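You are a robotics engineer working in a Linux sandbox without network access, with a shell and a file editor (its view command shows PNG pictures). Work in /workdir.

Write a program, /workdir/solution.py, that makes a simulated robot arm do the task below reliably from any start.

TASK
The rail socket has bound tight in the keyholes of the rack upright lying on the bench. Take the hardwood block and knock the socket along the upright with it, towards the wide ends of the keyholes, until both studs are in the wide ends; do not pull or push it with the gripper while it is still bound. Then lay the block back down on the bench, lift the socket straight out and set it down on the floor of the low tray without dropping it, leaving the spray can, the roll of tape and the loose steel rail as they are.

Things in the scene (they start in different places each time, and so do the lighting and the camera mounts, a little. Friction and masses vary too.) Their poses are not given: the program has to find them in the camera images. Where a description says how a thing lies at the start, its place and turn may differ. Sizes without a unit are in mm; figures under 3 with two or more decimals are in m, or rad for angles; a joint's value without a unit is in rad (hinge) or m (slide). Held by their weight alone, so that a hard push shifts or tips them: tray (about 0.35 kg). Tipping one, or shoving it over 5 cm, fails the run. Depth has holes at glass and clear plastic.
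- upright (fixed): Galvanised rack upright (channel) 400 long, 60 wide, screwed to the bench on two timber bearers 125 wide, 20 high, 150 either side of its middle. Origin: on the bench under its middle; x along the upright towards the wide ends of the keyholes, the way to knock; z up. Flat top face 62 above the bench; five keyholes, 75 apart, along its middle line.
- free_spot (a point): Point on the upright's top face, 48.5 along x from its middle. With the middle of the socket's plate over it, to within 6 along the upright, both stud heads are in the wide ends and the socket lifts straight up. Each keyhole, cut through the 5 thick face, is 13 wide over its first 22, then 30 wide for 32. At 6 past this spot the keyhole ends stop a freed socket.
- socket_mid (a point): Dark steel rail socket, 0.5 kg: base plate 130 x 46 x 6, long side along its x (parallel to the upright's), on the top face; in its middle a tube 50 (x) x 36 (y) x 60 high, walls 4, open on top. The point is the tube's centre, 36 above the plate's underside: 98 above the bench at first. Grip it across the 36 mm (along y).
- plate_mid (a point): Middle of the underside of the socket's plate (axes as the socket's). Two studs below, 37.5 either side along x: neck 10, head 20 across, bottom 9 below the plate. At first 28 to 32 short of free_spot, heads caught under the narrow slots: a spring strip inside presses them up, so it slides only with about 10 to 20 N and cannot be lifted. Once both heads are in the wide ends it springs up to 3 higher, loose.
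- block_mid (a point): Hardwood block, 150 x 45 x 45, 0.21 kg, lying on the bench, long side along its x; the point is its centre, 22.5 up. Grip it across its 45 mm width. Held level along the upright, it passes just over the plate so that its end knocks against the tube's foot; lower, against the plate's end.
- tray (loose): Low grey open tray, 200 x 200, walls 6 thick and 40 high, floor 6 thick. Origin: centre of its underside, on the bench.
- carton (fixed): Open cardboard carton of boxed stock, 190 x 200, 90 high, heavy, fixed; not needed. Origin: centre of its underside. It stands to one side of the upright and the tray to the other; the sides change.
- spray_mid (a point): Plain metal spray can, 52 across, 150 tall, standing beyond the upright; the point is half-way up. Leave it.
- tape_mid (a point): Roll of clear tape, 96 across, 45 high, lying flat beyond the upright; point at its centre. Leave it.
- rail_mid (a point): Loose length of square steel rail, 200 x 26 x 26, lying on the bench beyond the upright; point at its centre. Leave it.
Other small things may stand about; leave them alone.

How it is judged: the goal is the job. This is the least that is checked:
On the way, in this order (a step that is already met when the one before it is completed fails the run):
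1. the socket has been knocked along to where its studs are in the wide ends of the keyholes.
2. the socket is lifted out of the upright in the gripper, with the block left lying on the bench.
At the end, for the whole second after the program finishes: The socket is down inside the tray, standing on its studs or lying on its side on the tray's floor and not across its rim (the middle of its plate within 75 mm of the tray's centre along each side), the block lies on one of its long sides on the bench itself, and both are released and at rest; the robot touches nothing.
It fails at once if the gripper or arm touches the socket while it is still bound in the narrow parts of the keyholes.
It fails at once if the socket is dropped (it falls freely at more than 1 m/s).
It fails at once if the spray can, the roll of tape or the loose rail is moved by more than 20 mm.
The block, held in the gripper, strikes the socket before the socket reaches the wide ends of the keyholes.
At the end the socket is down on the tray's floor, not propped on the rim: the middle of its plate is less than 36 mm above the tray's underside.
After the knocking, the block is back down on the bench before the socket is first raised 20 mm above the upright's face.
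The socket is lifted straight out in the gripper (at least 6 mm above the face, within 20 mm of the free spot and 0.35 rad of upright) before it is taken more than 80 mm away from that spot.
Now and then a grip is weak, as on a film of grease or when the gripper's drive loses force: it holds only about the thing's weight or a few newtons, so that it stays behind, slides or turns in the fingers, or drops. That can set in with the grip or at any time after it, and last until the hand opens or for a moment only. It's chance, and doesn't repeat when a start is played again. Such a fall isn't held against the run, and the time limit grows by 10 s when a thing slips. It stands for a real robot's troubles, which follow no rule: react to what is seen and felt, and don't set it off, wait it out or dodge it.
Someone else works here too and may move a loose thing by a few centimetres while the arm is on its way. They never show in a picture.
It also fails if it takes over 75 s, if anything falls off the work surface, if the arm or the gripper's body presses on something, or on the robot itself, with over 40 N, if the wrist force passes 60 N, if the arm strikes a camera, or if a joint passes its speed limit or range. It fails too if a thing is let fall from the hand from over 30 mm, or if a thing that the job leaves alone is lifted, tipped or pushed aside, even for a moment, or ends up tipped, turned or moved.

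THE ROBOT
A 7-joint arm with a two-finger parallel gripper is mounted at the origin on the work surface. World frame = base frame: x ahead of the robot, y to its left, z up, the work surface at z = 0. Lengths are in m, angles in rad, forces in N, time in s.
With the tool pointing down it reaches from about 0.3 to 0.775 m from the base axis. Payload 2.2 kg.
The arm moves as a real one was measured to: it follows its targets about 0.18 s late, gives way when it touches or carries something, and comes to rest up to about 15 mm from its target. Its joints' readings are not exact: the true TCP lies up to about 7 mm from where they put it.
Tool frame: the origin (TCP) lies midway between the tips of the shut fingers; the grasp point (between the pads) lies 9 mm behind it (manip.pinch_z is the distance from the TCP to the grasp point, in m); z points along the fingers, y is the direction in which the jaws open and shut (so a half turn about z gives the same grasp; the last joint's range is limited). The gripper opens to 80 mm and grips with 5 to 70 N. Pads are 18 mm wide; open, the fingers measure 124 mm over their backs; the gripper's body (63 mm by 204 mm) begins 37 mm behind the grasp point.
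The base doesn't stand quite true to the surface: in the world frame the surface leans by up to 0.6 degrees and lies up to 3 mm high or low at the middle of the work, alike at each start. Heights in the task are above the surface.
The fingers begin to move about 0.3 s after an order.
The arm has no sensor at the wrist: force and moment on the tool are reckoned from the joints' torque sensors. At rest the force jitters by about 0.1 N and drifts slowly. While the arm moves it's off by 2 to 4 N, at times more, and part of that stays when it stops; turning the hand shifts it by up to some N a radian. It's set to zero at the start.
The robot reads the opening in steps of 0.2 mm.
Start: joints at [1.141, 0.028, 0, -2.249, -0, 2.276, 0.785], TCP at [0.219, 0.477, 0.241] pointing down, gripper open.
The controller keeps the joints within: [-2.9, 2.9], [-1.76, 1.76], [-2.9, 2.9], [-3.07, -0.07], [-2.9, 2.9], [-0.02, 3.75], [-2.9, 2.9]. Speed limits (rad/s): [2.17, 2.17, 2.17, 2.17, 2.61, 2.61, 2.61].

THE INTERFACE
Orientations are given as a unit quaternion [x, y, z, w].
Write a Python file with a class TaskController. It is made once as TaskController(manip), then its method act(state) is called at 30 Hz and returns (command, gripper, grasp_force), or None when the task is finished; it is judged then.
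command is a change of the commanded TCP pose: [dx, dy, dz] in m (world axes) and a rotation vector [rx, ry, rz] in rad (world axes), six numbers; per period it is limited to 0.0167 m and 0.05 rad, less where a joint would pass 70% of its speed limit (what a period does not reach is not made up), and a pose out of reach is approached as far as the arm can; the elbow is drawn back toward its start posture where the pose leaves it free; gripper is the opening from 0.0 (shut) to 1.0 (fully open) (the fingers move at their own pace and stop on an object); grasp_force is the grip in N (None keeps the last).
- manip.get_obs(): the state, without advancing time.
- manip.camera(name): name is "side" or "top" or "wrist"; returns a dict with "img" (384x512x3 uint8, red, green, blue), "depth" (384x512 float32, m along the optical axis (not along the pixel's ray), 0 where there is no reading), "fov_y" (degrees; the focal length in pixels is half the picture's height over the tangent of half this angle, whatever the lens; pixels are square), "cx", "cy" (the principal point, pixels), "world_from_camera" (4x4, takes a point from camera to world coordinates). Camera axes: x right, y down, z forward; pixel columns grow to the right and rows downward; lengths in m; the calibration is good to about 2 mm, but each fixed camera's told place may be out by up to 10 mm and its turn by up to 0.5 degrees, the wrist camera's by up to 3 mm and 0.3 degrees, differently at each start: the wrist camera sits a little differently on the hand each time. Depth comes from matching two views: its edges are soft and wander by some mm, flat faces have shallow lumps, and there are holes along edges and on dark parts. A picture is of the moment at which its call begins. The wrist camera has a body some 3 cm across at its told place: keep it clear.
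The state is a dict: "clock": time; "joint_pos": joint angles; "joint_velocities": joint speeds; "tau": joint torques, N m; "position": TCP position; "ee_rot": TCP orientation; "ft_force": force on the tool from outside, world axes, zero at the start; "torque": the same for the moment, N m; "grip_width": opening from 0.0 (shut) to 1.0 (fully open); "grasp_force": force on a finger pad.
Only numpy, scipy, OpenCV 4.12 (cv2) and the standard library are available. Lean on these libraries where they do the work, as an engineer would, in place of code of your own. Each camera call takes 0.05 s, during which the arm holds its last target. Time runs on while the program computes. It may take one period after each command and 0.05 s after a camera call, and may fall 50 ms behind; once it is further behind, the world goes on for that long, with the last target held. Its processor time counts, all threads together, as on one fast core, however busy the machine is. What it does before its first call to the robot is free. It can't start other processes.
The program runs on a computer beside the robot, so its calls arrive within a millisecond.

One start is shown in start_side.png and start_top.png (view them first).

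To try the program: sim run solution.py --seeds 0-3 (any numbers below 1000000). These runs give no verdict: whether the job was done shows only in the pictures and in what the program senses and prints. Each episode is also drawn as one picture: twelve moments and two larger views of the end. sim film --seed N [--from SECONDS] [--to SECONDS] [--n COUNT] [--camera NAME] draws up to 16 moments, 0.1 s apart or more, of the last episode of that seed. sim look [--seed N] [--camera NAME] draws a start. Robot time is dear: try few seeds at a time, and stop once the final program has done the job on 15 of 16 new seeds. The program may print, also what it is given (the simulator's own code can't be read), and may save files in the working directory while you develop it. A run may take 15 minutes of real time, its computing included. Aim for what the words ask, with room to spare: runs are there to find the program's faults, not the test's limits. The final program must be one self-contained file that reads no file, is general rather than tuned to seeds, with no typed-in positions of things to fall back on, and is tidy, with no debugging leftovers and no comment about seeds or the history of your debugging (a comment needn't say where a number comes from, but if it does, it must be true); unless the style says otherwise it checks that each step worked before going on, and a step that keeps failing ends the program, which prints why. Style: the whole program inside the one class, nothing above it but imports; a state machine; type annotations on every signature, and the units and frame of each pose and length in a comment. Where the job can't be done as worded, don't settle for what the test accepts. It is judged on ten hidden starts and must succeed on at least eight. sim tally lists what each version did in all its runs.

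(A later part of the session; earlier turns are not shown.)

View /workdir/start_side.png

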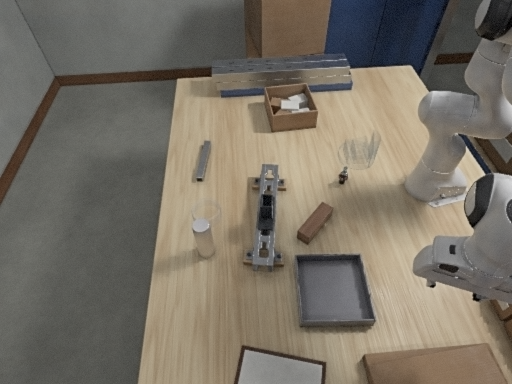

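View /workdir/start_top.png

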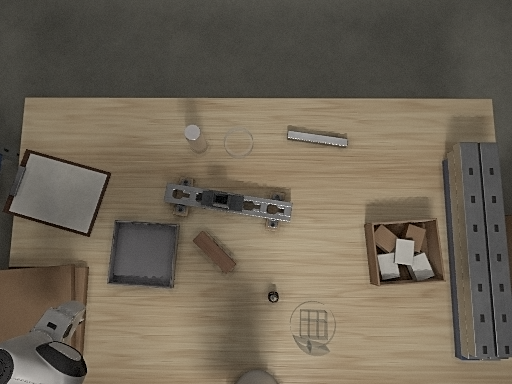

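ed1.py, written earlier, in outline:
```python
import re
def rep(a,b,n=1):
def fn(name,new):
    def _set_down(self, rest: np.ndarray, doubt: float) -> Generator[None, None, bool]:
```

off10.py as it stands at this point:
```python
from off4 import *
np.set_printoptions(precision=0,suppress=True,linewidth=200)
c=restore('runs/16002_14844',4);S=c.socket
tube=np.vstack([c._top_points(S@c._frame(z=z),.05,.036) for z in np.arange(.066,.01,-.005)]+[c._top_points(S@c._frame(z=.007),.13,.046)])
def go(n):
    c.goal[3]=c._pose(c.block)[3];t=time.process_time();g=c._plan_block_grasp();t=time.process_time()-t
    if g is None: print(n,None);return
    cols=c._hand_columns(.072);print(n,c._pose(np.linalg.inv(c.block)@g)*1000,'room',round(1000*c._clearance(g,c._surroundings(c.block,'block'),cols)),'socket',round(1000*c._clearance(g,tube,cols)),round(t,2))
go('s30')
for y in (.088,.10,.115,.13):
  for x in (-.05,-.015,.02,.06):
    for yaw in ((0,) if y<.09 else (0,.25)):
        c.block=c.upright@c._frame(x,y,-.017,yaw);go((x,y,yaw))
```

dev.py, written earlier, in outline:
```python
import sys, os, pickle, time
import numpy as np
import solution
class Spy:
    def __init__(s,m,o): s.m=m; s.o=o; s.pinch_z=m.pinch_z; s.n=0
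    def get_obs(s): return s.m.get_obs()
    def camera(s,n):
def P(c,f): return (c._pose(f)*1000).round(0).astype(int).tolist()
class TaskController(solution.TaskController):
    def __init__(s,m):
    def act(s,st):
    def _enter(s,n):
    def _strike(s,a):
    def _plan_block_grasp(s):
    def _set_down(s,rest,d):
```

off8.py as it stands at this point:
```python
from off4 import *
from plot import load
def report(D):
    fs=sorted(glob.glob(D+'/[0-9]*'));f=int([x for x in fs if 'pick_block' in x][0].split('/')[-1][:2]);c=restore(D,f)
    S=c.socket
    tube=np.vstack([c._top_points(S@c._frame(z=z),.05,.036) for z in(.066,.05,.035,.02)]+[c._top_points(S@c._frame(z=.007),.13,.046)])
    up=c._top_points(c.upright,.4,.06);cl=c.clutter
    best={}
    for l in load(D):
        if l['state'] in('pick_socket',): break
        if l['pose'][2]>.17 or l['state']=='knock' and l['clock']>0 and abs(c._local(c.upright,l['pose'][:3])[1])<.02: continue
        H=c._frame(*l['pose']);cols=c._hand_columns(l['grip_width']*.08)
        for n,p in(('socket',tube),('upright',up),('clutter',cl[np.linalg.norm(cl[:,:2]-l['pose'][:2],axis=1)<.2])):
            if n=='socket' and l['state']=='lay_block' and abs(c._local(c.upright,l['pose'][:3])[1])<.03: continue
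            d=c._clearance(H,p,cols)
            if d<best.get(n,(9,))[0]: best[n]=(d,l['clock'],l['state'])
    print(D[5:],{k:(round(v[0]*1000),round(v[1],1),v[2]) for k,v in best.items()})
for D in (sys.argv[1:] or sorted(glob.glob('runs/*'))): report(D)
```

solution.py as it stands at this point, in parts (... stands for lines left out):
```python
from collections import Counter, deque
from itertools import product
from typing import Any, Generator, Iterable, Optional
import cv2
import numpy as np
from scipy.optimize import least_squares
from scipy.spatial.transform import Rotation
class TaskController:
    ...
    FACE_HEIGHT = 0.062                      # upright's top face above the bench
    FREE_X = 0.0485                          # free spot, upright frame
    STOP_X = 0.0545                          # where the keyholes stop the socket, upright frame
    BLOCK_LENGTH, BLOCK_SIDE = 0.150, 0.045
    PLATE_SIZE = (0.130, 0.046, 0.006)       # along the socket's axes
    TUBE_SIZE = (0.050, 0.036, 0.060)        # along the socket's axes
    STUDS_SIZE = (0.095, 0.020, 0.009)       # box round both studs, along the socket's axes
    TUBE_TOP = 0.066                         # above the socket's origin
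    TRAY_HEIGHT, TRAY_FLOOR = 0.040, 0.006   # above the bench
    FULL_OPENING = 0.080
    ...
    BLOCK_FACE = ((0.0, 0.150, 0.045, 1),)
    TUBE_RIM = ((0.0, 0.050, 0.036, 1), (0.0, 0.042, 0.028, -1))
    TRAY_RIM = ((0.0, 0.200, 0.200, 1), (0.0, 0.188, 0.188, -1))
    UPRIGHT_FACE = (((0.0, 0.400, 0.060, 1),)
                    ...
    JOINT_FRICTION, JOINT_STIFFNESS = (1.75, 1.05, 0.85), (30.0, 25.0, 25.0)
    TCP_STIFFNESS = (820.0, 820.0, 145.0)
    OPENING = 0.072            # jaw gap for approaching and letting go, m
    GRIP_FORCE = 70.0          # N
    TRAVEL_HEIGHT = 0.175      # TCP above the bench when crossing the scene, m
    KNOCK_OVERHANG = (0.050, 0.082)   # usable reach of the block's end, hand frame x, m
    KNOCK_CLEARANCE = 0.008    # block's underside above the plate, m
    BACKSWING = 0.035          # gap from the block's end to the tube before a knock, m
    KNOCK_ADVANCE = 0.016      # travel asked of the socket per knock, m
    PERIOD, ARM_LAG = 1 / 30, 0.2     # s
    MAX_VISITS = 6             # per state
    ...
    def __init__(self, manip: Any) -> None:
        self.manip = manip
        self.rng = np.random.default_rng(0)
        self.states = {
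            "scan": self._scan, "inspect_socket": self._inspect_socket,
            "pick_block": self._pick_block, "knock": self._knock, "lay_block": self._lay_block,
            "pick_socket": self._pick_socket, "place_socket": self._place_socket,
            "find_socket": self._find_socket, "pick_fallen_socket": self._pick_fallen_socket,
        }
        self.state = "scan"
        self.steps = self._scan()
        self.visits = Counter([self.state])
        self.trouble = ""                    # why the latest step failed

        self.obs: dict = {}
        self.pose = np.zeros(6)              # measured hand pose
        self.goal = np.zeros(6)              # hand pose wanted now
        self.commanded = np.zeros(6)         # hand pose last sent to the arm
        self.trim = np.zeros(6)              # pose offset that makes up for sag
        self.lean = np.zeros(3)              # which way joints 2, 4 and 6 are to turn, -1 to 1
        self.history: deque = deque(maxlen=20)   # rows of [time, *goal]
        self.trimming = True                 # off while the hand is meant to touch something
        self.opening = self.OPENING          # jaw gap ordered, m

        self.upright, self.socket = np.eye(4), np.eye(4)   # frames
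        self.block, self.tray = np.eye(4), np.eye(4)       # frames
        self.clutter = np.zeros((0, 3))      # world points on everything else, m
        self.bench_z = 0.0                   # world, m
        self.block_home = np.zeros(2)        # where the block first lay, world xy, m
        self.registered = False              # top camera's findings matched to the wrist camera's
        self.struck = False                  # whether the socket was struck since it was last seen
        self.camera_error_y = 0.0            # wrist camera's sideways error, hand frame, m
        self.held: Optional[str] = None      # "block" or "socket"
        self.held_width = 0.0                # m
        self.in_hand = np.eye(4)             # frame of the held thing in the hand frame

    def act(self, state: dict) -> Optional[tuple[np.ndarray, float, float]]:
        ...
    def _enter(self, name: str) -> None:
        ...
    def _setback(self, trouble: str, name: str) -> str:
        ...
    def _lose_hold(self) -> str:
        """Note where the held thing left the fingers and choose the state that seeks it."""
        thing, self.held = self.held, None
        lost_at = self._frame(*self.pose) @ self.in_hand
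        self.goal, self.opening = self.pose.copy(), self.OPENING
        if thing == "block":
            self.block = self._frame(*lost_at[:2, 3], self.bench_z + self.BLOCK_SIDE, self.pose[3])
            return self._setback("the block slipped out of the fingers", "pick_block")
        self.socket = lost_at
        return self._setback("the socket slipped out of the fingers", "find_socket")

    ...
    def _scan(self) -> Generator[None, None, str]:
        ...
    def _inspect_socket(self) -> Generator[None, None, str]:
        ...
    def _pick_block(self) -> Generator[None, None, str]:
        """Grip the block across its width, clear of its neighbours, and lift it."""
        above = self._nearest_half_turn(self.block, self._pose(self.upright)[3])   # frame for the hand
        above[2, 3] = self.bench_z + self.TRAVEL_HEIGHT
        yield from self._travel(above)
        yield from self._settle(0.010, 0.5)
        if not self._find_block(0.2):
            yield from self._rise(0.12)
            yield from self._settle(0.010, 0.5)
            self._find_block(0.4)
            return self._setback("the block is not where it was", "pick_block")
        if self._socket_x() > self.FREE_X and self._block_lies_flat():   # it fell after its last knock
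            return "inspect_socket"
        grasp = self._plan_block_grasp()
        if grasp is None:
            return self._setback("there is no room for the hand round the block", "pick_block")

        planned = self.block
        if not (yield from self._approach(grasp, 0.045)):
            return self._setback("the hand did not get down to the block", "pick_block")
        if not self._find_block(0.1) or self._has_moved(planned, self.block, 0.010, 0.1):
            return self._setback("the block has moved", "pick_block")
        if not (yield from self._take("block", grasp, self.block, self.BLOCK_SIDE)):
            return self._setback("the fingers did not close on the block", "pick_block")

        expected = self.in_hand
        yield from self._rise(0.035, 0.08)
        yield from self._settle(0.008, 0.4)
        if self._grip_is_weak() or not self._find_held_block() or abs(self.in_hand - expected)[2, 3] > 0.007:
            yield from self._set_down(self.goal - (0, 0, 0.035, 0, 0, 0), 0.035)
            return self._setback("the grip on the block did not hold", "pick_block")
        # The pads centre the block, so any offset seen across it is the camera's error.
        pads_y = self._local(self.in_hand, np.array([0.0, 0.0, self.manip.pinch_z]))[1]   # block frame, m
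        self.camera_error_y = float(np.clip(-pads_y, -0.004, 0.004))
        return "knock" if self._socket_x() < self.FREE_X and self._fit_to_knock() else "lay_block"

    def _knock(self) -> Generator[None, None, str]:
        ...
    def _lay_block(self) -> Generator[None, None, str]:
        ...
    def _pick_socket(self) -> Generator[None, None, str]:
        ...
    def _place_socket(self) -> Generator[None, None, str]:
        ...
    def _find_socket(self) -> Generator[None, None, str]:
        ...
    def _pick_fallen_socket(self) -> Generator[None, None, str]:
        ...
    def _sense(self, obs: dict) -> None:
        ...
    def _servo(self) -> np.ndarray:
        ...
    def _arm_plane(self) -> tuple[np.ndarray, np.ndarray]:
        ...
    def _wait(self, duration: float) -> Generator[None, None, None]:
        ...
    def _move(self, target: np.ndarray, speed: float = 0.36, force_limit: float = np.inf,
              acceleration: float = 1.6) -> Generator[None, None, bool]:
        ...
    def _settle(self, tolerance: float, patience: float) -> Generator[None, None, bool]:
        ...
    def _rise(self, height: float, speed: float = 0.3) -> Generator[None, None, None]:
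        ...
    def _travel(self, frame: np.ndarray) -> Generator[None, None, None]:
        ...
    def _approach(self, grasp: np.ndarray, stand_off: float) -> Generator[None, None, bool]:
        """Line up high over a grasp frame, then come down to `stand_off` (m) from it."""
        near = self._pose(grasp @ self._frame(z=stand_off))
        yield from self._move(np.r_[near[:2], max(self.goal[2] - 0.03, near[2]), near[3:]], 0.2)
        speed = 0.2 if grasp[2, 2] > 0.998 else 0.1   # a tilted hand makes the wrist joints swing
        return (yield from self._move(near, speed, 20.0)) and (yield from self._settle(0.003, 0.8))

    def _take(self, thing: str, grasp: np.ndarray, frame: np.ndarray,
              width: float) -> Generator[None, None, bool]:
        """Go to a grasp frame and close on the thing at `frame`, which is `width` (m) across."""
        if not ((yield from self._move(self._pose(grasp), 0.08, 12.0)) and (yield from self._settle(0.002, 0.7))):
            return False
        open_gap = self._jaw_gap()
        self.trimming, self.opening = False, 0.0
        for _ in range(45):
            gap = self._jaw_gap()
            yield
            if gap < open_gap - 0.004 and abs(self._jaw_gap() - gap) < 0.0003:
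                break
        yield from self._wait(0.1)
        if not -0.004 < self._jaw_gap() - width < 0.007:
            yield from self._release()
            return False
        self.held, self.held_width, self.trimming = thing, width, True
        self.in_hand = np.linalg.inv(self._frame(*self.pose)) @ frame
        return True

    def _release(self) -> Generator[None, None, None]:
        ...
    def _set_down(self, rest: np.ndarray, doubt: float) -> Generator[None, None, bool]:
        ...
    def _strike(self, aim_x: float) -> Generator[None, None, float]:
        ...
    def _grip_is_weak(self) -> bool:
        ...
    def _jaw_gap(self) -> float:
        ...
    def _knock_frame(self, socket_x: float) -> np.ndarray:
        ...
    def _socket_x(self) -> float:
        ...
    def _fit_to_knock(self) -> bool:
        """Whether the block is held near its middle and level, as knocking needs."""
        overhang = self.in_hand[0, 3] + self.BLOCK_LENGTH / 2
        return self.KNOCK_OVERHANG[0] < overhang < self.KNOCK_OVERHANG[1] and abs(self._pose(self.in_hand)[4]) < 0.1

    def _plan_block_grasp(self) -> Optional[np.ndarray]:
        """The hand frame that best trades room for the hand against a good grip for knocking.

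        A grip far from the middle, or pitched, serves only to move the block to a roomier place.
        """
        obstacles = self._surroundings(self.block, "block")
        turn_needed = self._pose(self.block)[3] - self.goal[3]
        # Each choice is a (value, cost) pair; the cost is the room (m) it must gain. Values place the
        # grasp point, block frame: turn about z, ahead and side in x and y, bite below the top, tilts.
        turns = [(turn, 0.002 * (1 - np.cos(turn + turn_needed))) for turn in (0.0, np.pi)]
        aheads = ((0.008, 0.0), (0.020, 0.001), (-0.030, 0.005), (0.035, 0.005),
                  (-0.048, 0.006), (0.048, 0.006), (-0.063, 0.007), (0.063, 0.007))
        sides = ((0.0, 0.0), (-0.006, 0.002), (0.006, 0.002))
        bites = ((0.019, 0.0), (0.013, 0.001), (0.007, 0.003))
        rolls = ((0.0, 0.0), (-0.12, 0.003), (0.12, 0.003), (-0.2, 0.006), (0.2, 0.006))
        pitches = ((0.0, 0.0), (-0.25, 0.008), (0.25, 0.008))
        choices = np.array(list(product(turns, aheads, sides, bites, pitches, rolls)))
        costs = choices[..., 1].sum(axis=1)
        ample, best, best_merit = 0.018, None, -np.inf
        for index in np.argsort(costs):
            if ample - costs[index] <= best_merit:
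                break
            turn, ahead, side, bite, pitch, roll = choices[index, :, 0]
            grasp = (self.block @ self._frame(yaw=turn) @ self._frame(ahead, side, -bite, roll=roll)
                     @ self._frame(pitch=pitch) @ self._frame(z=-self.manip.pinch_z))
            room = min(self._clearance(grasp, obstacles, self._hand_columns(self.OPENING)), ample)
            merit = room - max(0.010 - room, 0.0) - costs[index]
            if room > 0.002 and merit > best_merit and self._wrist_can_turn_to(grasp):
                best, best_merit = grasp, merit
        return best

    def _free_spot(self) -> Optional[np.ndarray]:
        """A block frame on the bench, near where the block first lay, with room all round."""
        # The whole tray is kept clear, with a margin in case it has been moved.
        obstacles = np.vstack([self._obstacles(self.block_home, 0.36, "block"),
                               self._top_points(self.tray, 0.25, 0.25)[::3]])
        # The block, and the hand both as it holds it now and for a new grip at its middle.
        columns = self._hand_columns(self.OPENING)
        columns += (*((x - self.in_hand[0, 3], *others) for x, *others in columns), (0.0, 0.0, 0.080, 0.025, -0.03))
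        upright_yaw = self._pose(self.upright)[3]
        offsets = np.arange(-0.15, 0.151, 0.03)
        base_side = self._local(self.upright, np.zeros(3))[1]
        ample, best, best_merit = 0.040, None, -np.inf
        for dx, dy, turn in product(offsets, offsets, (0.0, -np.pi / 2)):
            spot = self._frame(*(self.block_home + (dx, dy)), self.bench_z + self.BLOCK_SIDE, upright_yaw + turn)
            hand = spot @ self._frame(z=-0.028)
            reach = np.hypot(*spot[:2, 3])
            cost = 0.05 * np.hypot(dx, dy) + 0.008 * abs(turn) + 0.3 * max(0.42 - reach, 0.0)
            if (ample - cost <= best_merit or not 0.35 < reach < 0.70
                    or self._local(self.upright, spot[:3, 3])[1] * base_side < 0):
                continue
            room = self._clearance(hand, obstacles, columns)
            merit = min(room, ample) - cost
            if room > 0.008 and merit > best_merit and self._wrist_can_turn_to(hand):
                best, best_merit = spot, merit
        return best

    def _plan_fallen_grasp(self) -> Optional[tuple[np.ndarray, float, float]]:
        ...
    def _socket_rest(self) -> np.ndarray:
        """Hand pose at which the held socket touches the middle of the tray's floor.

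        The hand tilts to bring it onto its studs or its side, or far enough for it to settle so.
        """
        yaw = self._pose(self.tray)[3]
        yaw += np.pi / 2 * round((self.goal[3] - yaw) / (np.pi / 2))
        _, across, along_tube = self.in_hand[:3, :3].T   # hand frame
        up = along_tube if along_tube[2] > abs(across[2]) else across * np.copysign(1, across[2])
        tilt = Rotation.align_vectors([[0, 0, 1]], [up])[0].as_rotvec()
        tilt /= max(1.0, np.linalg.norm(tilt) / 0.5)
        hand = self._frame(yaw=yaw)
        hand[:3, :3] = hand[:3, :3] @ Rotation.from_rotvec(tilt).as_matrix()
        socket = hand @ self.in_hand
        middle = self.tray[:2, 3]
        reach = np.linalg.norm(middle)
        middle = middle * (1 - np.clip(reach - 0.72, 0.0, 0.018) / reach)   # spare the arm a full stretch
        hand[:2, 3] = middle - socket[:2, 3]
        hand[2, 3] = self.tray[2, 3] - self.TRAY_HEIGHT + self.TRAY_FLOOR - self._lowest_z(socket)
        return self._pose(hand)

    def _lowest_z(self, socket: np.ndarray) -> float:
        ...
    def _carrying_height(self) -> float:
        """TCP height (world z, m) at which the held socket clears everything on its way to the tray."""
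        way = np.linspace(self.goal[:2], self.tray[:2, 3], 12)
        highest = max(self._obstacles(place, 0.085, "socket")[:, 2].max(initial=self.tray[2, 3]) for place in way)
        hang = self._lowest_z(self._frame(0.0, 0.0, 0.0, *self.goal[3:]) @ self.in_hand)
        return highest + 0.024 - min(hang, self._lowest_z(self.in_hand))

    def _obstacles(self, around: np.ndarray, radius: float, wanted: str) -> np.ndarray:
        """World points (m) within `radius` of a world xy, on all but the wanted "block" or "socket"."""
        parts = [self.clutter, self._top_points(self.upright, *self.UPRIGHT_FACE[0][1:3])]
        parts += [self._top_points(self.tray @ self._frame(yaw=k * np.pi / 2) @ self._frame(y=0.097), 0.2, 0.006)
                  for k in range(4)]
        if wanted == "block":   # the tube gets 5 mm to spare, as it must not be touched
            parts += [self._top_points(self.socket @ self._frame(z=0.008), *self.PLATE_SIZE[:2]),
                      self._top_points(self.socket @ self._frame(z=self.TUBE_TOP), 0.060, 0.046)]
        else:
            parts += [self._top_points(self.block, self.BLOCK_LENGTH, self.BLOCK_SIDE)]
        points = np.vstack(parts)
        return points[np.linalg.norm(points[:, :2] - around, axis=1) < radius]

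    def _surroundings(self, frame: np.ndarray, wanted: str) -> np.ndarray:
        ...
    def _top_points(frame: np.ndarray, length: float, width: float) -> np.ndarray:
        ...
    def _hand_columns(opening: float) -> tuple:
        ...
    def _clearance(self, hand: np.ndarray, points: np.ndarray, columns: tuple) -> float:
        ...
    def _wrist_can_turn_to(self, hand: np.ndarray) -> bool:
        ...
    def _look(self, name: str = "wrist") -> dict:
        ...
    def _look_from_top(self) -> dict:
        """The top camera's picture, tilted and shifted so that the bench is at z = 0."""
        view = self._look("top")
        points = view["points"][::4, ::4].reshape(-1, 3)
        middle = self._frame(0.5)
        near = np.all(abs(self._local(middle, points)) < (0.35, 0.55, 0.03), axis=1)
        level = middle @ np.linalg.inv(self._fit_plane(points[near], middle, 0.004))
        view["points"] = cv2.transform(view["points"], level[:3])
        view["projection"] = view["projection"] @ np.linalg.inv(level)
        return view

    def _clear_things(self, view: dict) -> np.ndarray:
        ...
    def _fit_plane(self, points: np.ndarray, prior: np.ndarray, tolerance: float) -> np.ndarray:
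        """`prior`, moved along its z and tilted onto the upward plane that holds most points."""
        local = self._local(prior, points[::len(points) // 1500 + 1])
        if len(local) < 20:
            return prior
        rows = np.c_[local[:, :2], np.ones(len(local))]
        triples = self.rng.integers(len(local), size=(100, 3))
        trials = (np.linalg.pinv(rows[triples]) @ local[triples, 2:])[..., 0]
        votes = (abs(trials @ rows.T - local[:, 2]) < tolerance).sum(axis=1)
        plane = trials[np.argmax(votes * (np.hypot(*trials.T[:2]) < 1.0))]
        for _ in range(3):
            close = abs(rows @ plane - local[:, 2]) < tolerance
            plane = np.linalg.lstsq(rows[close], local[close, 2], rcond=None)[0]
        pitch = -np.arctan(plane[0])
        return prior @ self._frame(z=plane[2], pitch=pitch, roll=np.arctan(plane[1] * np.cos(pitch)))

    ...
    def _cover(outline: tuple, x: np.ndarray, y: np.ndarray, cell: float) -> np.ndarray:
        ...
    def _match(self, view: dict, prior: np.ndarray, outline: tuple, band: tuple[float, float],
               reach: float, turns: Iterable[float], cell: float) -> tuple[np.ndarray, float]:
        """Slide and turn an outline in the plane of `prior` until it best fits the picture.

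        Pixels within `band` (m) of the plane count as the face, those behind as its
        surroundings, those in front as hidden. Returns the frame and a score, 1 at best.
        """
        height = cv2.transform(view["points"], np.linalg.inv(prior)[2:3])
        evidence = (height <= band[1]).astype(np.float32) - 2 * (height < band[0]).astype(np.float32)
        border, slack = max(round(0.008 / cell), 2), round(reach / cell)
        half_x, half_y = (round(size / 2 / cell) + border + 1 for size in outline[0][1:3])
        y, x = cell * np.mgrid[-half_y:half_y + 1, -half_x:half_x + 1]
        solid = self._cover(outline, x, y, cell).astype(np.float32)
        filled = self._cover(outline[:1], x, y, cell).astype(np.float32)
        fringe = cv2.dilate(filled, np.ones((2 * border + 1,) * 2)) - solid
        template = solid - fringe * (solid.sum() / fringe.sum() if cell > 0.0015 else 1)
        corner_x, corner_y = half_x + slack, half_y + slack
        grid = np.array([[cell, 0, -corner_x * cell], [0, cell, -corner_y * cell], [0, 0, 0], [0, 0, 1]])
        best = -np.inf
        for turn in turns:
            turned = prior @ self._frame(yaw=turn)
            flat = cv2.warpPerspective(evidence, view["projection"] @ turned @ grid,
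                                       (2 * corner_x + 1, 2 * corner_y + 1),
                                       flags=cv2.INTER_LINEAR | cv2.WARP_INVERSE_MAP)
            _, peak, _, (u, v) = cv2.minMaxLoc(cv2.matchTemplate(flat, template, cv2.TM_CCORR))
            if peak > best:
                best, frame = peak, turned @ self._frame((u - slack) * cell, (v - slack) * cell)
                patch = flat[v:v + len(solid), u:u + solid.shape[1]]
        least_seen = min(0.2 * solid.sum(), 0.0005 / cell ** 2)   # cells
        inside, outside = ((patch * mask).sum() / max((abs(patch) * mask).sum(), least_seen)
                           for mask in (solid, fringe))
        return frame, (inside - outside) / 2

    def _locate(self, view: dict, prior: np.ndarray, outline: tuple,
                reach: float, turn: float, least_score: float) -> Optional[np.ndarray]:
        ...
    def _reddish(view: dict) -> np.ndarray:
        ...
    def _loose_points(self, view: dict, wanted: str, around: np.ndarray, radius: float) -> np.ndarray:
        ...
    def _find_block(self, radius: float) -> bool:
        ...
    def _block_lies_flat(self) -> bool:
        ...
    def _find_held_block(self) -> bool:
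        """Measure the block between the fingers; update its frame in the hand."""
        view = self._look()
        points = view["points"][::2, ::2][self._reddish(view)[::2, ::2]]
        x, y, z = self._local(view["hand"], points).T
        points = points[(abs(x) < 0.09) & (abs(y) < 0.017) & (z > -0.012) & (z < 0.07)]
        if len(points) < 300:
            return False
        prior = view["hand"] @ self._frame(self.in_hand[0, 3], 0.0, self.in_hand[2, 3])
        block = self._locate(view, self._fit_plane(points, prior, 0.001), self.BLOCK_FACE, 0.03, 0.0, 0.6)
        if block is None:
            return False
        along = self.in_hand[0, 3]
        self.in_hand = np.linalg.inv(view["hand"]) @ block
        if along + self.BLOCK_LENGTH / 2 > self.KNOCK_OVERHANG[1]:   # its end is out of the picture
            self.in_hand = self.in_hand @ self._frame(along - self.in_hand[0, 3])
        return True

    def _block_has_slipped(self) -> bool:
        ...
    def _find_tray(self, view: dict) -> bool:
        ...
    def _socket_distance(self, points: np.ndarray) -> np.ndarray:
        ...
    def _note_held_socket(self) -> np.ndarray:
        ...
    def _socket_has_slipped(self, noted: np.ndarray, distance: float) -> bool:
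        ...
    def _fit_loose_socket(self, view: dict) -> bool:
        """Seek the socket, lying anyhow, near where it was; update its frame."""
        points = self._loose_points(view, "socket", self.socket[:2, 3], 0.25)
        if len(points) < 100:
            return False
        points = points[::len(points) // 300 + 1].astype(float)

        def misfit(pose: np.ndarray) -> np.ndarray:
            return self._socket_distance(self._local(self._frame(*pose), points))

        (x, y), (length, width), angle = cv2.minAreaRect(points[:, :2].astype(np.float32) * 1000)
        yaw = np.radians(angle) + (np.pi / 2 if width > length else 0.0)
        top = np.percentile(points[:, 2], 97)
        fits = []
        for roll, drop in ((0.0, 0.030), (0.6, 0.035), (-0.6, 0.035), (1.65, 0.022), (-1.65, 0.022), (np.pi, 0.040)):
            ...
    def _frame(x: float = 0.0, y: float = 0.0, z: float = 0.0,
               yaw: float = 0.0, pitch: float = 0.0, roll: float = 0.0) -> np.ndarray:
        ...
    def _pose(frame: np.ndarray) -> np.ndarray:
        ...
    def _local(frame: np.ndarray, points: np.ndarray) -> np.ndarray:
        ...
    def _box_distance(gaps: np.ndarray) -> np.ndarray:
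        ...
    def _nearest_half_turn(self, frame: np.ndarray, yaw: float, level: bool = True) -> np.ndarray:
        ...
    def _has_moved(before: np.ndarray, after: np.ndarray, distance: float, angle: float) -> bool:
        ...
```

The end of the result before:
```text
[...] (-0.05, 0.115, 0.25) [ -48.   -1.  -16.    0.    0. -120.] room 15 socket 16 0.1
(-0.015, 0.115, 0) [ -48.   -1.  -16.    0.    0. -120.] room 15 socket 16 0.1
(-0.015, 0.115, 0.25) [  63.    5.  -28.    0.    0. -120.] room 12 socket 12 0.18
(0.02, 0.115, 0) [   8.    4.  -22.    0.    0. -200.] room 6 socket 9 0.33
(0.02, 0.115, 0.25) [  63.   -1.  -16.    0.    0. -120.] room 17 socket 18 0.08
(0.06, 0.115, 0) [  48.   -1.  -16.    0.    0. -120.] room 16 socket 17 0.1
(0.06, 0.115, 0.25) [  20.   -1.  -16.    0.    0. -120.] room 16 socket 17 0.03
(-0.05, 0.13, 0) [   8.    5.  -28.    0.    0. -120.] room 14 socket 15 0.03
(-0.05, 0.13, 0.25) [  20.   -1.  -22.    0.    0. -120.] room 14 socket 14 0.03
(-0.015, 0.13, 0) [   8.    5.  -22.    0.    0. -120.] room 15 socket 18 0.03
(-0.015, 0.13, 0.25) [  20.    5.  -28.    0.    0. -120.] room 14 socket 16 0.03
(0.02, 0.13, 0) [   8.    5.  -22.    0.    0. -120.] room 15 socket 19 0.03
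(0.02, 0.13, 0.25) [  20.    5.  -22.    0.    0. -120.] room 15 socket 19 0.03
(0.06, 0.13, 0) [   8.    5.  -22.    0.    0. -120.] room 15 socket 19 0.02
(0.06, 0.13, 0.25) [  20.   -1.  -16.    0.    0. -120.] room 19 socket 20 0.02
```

```bash
cd /workdir; cat > ed11.py <<'E'
import ed1,re
from ed1 import rep,fn
rep("merit = room - max(0.010 - room, 0.0) - costs[index]","merit = room - 2 * max(0.011 - room, 0.0) - costs[index]")
rep("self._top_points(self.socket @ self._frame(z=0.008), *self.PLATE_SIZE[:2])","self._top_points(self.socket @ self._frame(z=0.010), 0.136, 0.052)")
rep("the tube gets 5 mm to spare, as it must not be touched","plate and tube a few mm oversize, as they must not be touched")
rep('''        speed = 0.2 if grasp[2, 2] > 0.998 else 0.1   # a tilted hand makes the wrist joints swing
        return (yield from self._move(near, speed, 20.0)) and (yield from self._settle(0.003, 0.8))
''','''        return (yield from self._move(near, 0.2 * self._pace(grasp), 20.0)) and (yield from self._settle(0.003, 0.8))

    @staticmethod
    def _pace(grasp: np.ndarray) -> float:
        """Share of the usual speed near a grasp frame: a tilted hand has little room and tracks worse."""
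        return 1.0 if grasp[2, 2] > 0.998 else 0.5
''')
rep('''        if not ((yield from self._move(self._pose(grasp), 0.08, 12.0)) and (yield from self._settle(0.002, 0.7))):
''','''        if not ((yield from self._move(self._pose(grasp), 0.08 * self._pace(grasp), 12.0))
                and (yield from self._settle(0.002, 0.7))):
''')
rep("self._rise(0.035, 0.08)","self._rise(0.035, 0.1 * self._pace(grasp))")
open('solution.py','w').write(ed1.s)
E
python3 ed11.py; export OMP_NUM_THREADS=1 OPENBLAS_NUM_THREADS=1; python3 off10.py | awk '{print}' | sort -t' ' -k1,1 | grep -E "socket ([0-9]|1[0-3]) |None"
cat > f_p.py <<'E'
import sys; sys.path.insert(0,'/workdir')
import dev
class TaskController(dev.TaskController):
    def _plan_block_grasp(s):
        if s.visits['pick_block']>1: return super()._plan_block_grasp()
        return s.block@s._frame(.063,0,-.007,roll=-.12)@s._frame(pitch=.25)@s._frame(z=-.0088)
E
sim run dev.py --seeds 30;  python3 off8.py $(ls -td runs/* | head -1); sim run f_p.py --seeds 17
```

```text
(-0.015, 0.1, 0.25) [ -46.    4.  -21.   51. -245. -206.] room 8 socket 13 0.4
seed 30: ran (47.71 s, 0.41 s of it while the program computed)
  peaks (forces smoothed over 0.04 s; joint_speed as a share of its limit): {'wrist_N': 9.89, 'joint_speed': 0.59}
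  printed:
    /workdir/runs/16229_20854
    0.0 scan -> inspect_socket 
    2.4 inspect_socket -> pick_block socket [20, 0, 0, 0, 0, 0]
       grasp [-63, 4, -28, 0, 0, -200] room 5
    10.0 pick_block -> lay_block in_hand [66, -6, 25, -46, 26, 200] camy 0.8
       set down True [-2.1 -0.  -6.7  8.3  2.5 -4.1]
    15.1 lay_block -> pick_block block [346, 165, 50, 1637, -4, -5]
       grasp [8, 0, -28, 0, 0, 0] room 44
    21.3 pick_block -> knock in_hand [-7, -2, 25, 12, -11, 6] camy -1.9
       strike aim 39.5 reached 36.2
       strike aim 53.5 reached 54.9
    27.3 knock -> lay_block in_hand [-7, -2, 25, 12, -11, 8] camy -1.9
       set down True [-1.6 -0.7 -4.4  1.7  1.  -4.2]
    32.6 lay_block -> inspect_socket block [345, 166, 50, 1612, -8, -1]
    34.2 inspect_socket -> pick_socket socket [53, 1, 3, 23, 0, 0]
    39.3 pick_socket -> place_socket 
       set down True [ 0.9 -0.9 -0.1 12.   2.2 -7.3]
    45.0 place_socket -> find_socket 
    46.3 find_socket -> done in tray [3, -2, -24, 1594, 54, 9]
    Done: the socket is in the tray.
seed 30 drawn, picture: /workdir/pics/film_42_30.png
1 run
16229_20854 {'socket': (8, 8.2, 'pick_block'), 'upright': (4, 8.5, 'pick_block'), 'clutter': (27, 7.1, 'pick_block')}
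seed 17: ran (52.13 s, 0.12 s of it while the program computed)
  peaks (forces smoothed over 0.04 s; joint_speed as a share of its limit): {'wrist_N': 11.32, 'joint_speed': 0.65}
  printed:
    /workdir/runs/16287_23512
    0.0 scan -> inspect_socket 
    2.9 inspect_socket -> pick_block socket [18, 0, 0, 0, 0, 0]
    9.7 pick_block -> lay_block in_hand [-51, 0, 3, -48, -257, 132] camy -1.2
       set down True [-2.7 -0.2 -6.5  2.9  4.4  3.7]
    15.1 lay_block -> pick_block block [461, -15, 51, 1445, -1, -10]
       grasp [8, 0, -28, 0, 0, 0] room 43
    21.0 s: the block slipped out of the fingers; next: pick_block
    21.0 pick_block -> pick_block in_hand [-5, 4, 26, -2, -1, 1] camy -1.2
       grasp [8, 0, -28, 0, 0, 0] room 38
    27.1 pick_block -> knock in_hand [-6, -1, 26, 0, -6, 2] camy -1.0
       strike aim 37.5 reached 34.9
       strike aim 53.1 reached 55.6
    32.8 knock -> lay_block in_hand [-6, -1, 25, 12, -6, 4] camy -1.0
       set down True [-1.6  0.1 -5.5 -0.9  0.8 -3.9]
    37.8 lay_block -> inspect_socket block [463, -12, 51, 1471, 4, -6]
    39.4 inspect_socket -> pick_socket socket [54, 0, 3, 12, 0, 0]
    44.3 pick_socket -> place_socket 
       set down True [  1.6   0.3  -0.5   0.8  -1.8 -10.4]
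    49.4 place_socket -> find_socket 
    50.7 find_socket -> done in tray [4, -4, -24, 50, -9, -5]
    Done: the socket is in the tray.
seed 17 drawn, picture: /workdir/pics/film_43_17.png
1 run
```

```bash
cd /workdir; cat > ed12.py <<'E'
import ed1,re
from ed1 import rep,fn
rep('''surroundings, those in front as hidden. Returns the frame and a score, 1 at best.
''','''surroundings, those in front as hidden. It slides up to `reach` (m) on a grid of
        `cell` (m). Returns the frame and a score, 1 at best.
''')
rep('''        template = solid - fringe''','''        # On coarse grids the template sums to zero, so that a bare surface scores nothing.
        template = solid - fringe''')
rep('''onto the upward plane that holds most points."""''','''onto the upward plane with most points within `tolerance` (m)."""''')
rep('''        x, y, z = self._local(view["hand"], points).T
''','''        x, y, z = self._local(view["hand"], points).T   # hand frame, m
''')
rep('''        along = self.in_hand[0, 3]
''','''        along = self.in_hand[0, 3]   # hand frame x, m
''')
rep('''        fits = []
''','''        fits = []
        # One fit from each way it can rest: its roll, and how far (m) the tube's middle is below its top.
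''')
rep('''        def misfit(pose: np.ndarray) -> np.ndarray:
''','''        def misfit(pose: np.ndarray) -> np.ndarray:
            """Distances (m) of the points from a socket at a pose."""
''')
rep('''        middle = self._frame(0.5)
''','''        middle = self._frame(0.5)   # of the arm's working area
''')
rep('''        offsets = np.arange(-0.15, 0.151, 0.03)
''','''        offsets = np.arange(-0.15, 0.151, 0.03)   # world x and y, m
''')
rep('''        overhang = self.in_hand[0, 3] + self.BLOCK_LENGTH / 2
''','''        overhang = self.in_hand[0, 3] + self.BLOCK_LENGTH / 2   # hand frame x, m
''')
rep('''        hang = self._lowest_z(self._frame(0.0, 0.0, 0.0, *self.goal[3:]) @ self.in_hand)
''','''        hang = self._lowest_z(self._frame(0.0, 0.0, 0.0, *self.goal[3:]) @ self.in_hand)   # from the TCP, m
''')
rep('''        middle = self.tray[:2, 3]
''','''        middle = self.tray[:2, 3]   # world xy, m
''')
open('solution.py','w').write(ed1.s)
E
python3 ed12.py; python3 - <<'E'
import ast
t=ast.parse(open('/workdir/solution.py').read());print([type(n).__name__ for n in t.body])
src=open('/workdir/solution.py').read()
for n in ast.walk(t):
    if isinstance(n,ast.Lambda): print('lambda',n.lineno)
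    if isinstance(n,ast.FunctionDef):
        if n.returns is None or any(a.annotation is None and a.arg!='self' for a in n.args.args): print('unannotated',n.name)
        if src.count(n.name)<2: print('unused',n.name)
print(max(map(len,src.splitlines())),len(src.splitlines()))
E
sim run solution.py --seeds 1000-1003; sim run solution.py --seeds 1004-1007
```

```text
['ImportFrom', 'ImportFrom', 'ImportFrom', 'Import', 'Import', 'ImportFrom', 'ImportFrom', 'ClassDef']
unused __init__
unused act
120 1016
seed 1000: ran (36.75 s, 0.13 s of it while the program computed)
  peaks (forces smoothed over 0.04 s; joint_speed as a share of its limit): {'wrist_N': 10.45, 'joint_speed': 0.5}; upsets: ['block was moved 30 mm at 1.2 s']
  printed:
    Done: the socket is in the tray.
seed 1001: ran (37.05 s, 0.13 s of it while the program computed)
  peaks (forces smoothed over 0.04 s; joint_speed as a share of its limit): {'wrist_N': 8.58, 'joint_speed': 0.64}; upsets: ['block was moved 31 mm at 4.3 s']
  printed:
    Done: the socket is in the tray.
seed 1002: ran (34.21 s, 0.12 s of it while the program computed)
  peaks (forces smoothed over 0.04 s; joint_speed as a share of its limit): {'wrist_N': 5.42, 'joint_speed': 0.48}
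  printed:
    Done: the socket is in the tray.
seed 1003: ran (36.24 s, 0.12 s of it while the program computed)
  peaks (forces smoothed over 0.04 s; joint_speed as a share of its limit): {'wrist_N': 10.76, 'joint_speed': 0.53}; upsets: ['block was moved 34 mm at 1.6 s']
  printed:
    Done: the socket is in the tray.
seed 1000 drawn, picture: /workdir/pics/film_47_1000.png
seed 1001 drawn, picture: /workdir/pics/film_47_1001.png
seed 1002 drawn, picture: /workdir/pics/film_47_1002.png
seed 1003 drawn, picture: /workdir/pics/film_47_1003.png
4 run
seed 1004: ran (36.42 s, 0.12 s of it while the program computed)
  peaks (forces smoothed over 0.04 s; joint_speed as a share of its limit): {'wrist_N': 10.8, 'joint_speed': 0.44}; upsets: ['block was moved 32 mm at 1.5 s']
  printed:
    Done: the socket is in the tray.
seed 1005: ran (35.6 s, 0.15 s of it while the program computed)
  peaks (forces smoothed over 0.04 s; joint_speed as a share of its limit): {'wrist_N': 9.03, 'joint_speed': 0.57}
  printed:
    Done: the socket is in the tray.
seed 1006: ran (46.57 s, 0.47 s of it while the program computed)
  peaks (forces smoothed over 0.04 s; joint_speed as a share of its limit): {'wrist_N': 9.37, 'joint_speed': 0.5}; upsets: ['block was moved 27 mm at 1.8 s']
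  printed:
    Done: the socket is in the tray.
seed 1007: ran (34.97 s, 0.12 s of it while the program computed)
  peaks (forces smoothed over 0.04 s; joint_speed as a share of its limit): {'wrist_N': 14.89, 'joint_speed': 0.53}; upsets: ['block was moved 19 mm at 2.0 s']
  printed:
    Done: the socket is in the tray.
seed 1004 drawn, picture: /workdir/pics/film_51_1004.png
seed 1005 drawn, picture: /workdir/pics/film_51_1005.png
seed 1006 drawn, picture: /workdir/pics/film_51_1006.png
seed 1007 drawn, picture: /workdir/pics/film_51_1007.png
4 run
```

```bash
cd /workdir; sim run solution.py --seeds 1008-1011; sim run solution.py --seeds 1012-1015; python3 -c "
import cv2,glob,numpy as np
for k,a in enumerate((1000,1008)):
    ims=[]
    for s in range(a,a+8):
        im=cv2.imread(glob.glob(f'pics/film_*_{s}.png')[0])[675:];im=cv2.resize(im,None,fx=.75,fy=.75,interpolation=cv2.INTER_AREA);cv2.putText(im,str(s),(5,40),0,1,(0,255,255),2);ims.append(im)
    cv2.imwrite(f'end{k}.png',np.vstack([np.hstack(ims[i:i+2]) for i in range(0,8,2)]))"
```

View /workdir/end0.png

View /workdir/end1.png

```text
seed 1008: ran (35.03 s, 0.12 s of it while the program computed)
  peaks (forces smoothed over 0.04 s; joint_speed as a share of its limit): {'wrist_N': 8.38, 'joint_speed': 0.46}; upsets: ['block was moved 19 mm at 1.8 s']
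  printed:
    Done: the socket is in the tray.
seed 1009: ran (47.53 s, 0.13 s of it while the program computed)
  peaks (forces smoothed over 0.04 s; joint_speed as a share of its limit): {'wrist_N': 8.85, 'joint_speed': 0.63}; upsets: ['block was moved 32 mm at 3.9 s']
  printed:
    Done: the socket is in the tray.
seed 1010: ran (37.16 s, 0.14 s of it while the program computed)
  peaks (forces smoothed over 0.04 s; joint_speed as a share of its limit): {'wrist_N': 9.93, 'joint_speed': 0.45}
  printed:
    Done: the socket is in the tray.
seed 1011: ran (39.4 s, 0.12 s of it while the program computed)
  peaks (forces smoothed over 0.04 s; joint_speed as a share of its limit): {'wrist_N': 13.15, 'joint_speed': 0.55}; upsets: ['block was moved 32 mm at 3.3 s']
  printed:
    Done: the socket is in the tray.
seed 1008 drawn, picture: /workdir/pics/film_55_1008.png
seed 1009 drawn, picture: /workdir/pics/film_55_1009.png
seed 1010 drawn, picture: /workdir/pics/film_55_1010.png
seed 1011 drawn, picture: /workdir/pics/film_55_1011.png
4 run
seed 1012: ran (37.34 s, 0.12 s of it while the program computed)
  peaks (forces smoothed over 0.04 s; joint_speed as a share of its limit): {'wrist_N': 13.75, 'joint_speed': 0.65}
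  printed:
    Done: the socket is in the tray.
seed 1013: ran (47.15 s, 0.12 s of it while the program computed)
  peaks (forces smoothed over 0.04 s; joint_speed as a share of its limit): {'wrist_N': 11.68, 'joint_speed': 0.56}; upsets: ['block was moved 30 mm at 2.4 s']
  printed:
    33.2 s: the grip on the socket did not hold; next: inspect_socket
    Done: the socket is in the tray.
seed 1014: ran (34.87 s, 0.12 s of it while the program computed)
  peaks (forces smoothed over 0.04 s; joint_speed as a share of its limit): {'wrist_N': 10.69, 'joint_speed': 0.54}
  printed:
    Done: the socket is in the tray.
seed 1015: ran (35.42 s, 0.13 s of it while the program computed)
  peaks (forces smoothed over 0.04 s; joint_speed as a share of its limit): {'wrist_N': 12.24, 'joint_speed': 0.6}; upsets: ['block was moved 29 mm at 2.3 s']
  printed:
    Done: the socket is in the tray.
seed 1012 drawn, picture: /workdir/pics/film_59_1012.png
seed 1013 drawn, picture: /workdir/pics/film_59_1013.png
seed 1014 drawn, picture: /workdir/pics/film_59_1014.png
seed 1015 drawn, picture: /workdir/pics/film_59_1015.png
4 run
```

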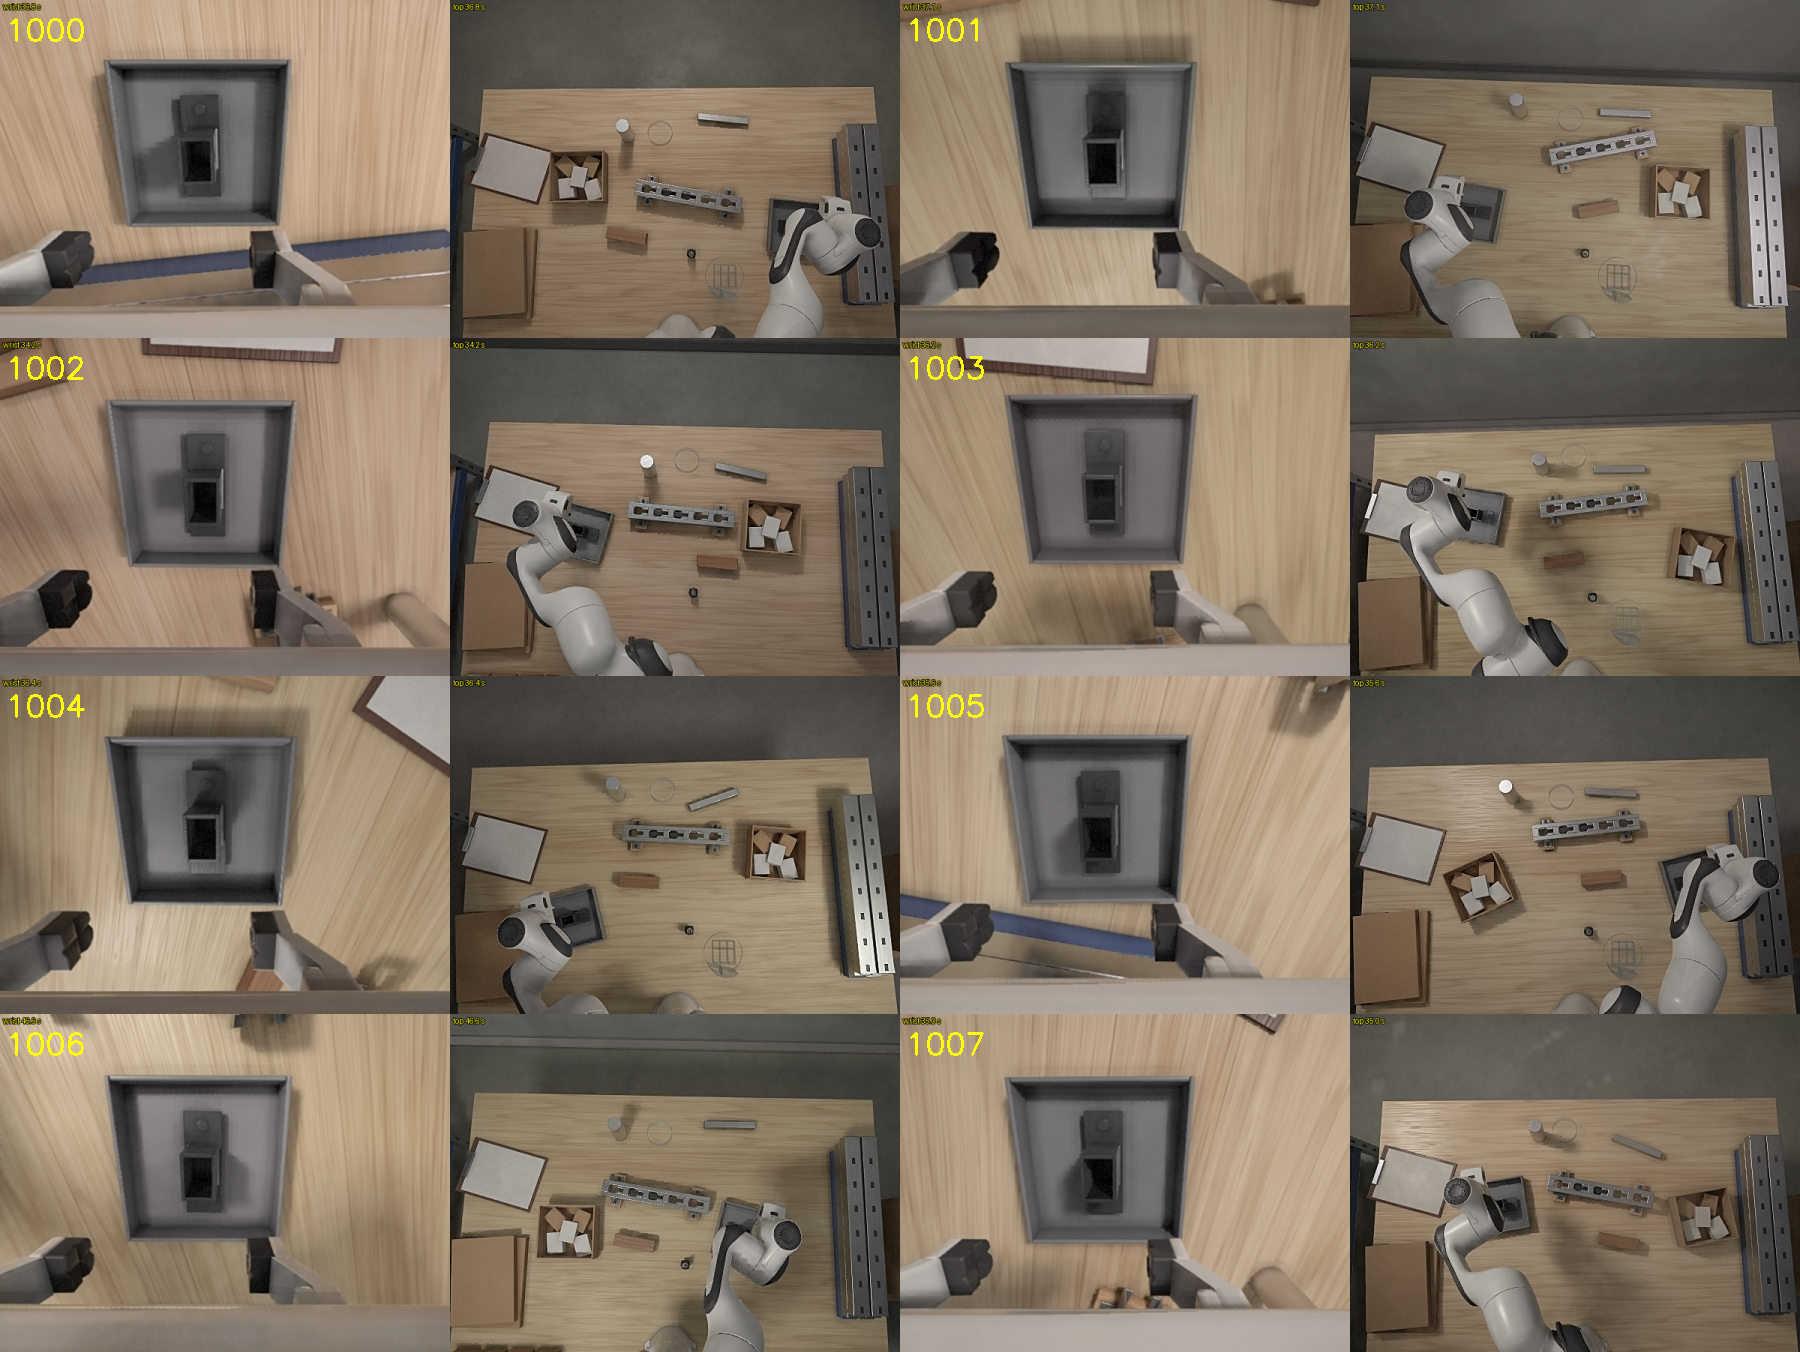

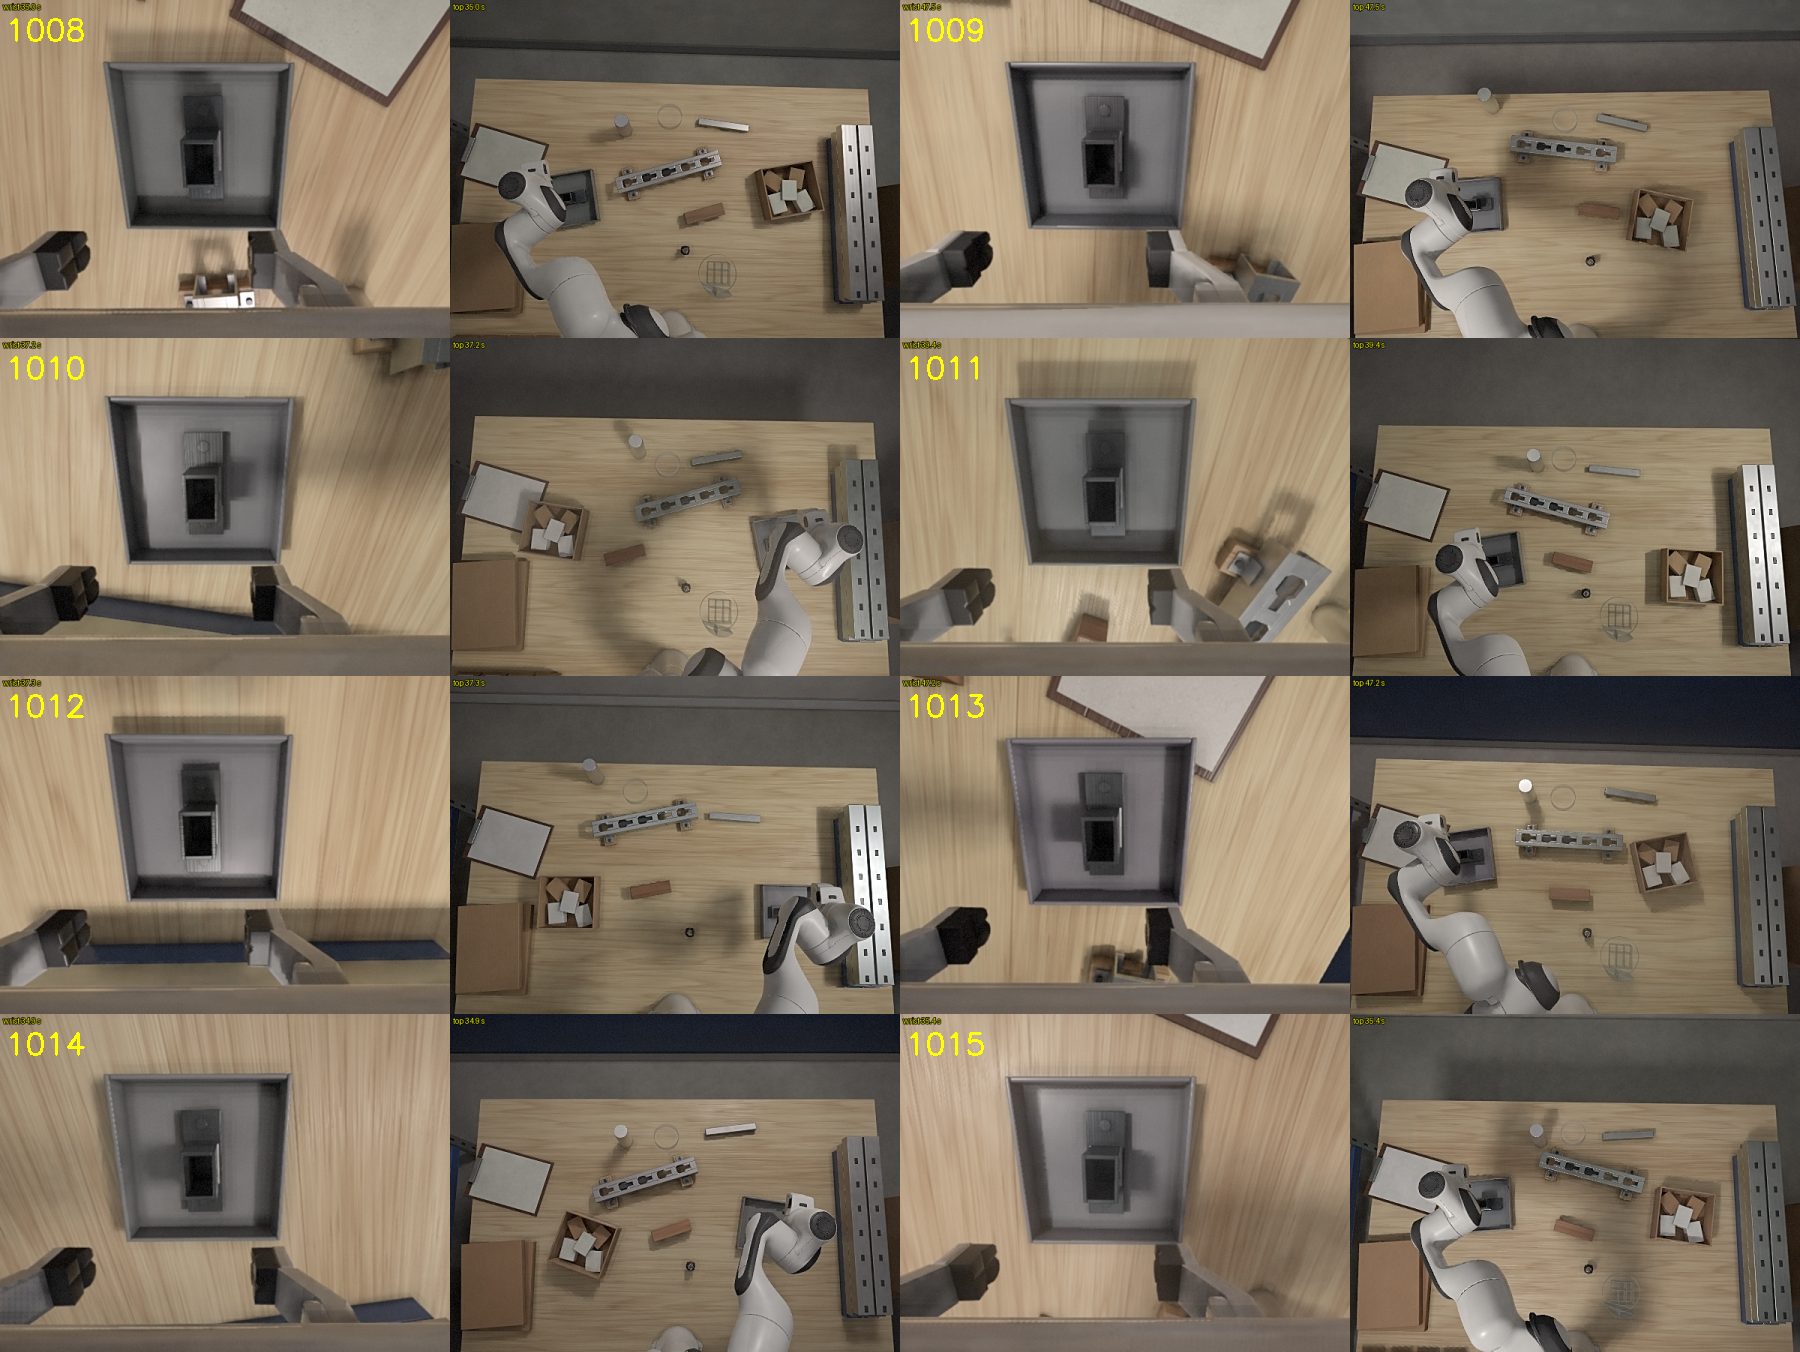

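```bash
cd /workdir && sim tally | tail -30; python -c "import ast;ast.parse(open('solution.py').read());print('ok')"; wc -l solution.py
```

```text
version 1, probe0.py: 6 runs, on seeds 0-5; peak wrist force 0 N, highest fall 0 mm, largest shift of a thing to be left alone 0 mm
version 2, probe1.py: 1 runs, on seeds 0; peak wrist force 7 N, highest fall 0 mm, largest shift of a thing to be left alone 0 mm
version 3, probe0.py: 9 runs, on seeds 6,10-11,13,20-21,23,28,30; peak wrist force 0 N, highest fall 0 mm, largest shift of a thing to be left alone 0 mm
version 4, dev.py: 10 runs, on seeds 1-6,20-21,30; peak wrist force 26 N, highest fall 1 mm, largest shift of a thing to be left alone 0 mm
version 5, f_a.py: 1 runs, on seeds 7; peak wrist force 8 N, highest fall 83 mm, largest shift of a thing to be left alone 0 mm
version 6, f_b.py: 1 runs, on seeds 8; peak wrist force 10 N, highest fall 36 mm, largest shift of a thing to be left alone 0 mm
version 7, f_b.py: 6 runs, on seeds 8-12; peak wrist force 11 N, highest fall 45 mm, largest shift of a thing to be left alone 0 mm
version 8, f_c.py: 1 runs, on seeds 13; peak wrist force 8 N, highest fall 0 mm, largest shift of a thing to be left alone 0 mm
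version 9, f_d.py: 3 runs, on seeds 14-16; peak wrist force 6 N, highest fall 111 mm, largest shift of a thing to be left alone 0 mm
version 10, dev.py: 4 runs, on seeds 20,23,30; peak wrist force 14 N, highest fall 1 mm, largest shift of a thing to be left alone 0 mm
version 11, f_p.py: 1 runs, on seeds 17; peak wrist force 11 N, highest fall 0 mm, largest shift of a thing to be left alone 0 mm
version 12, solution.py as it stands: 16 runs, on seeds 1000-1015; peak wrist force 15 N, highest fall 0 mm, largest shift of a thing to be left alone 0 mm
ok
1016 solution.py
```

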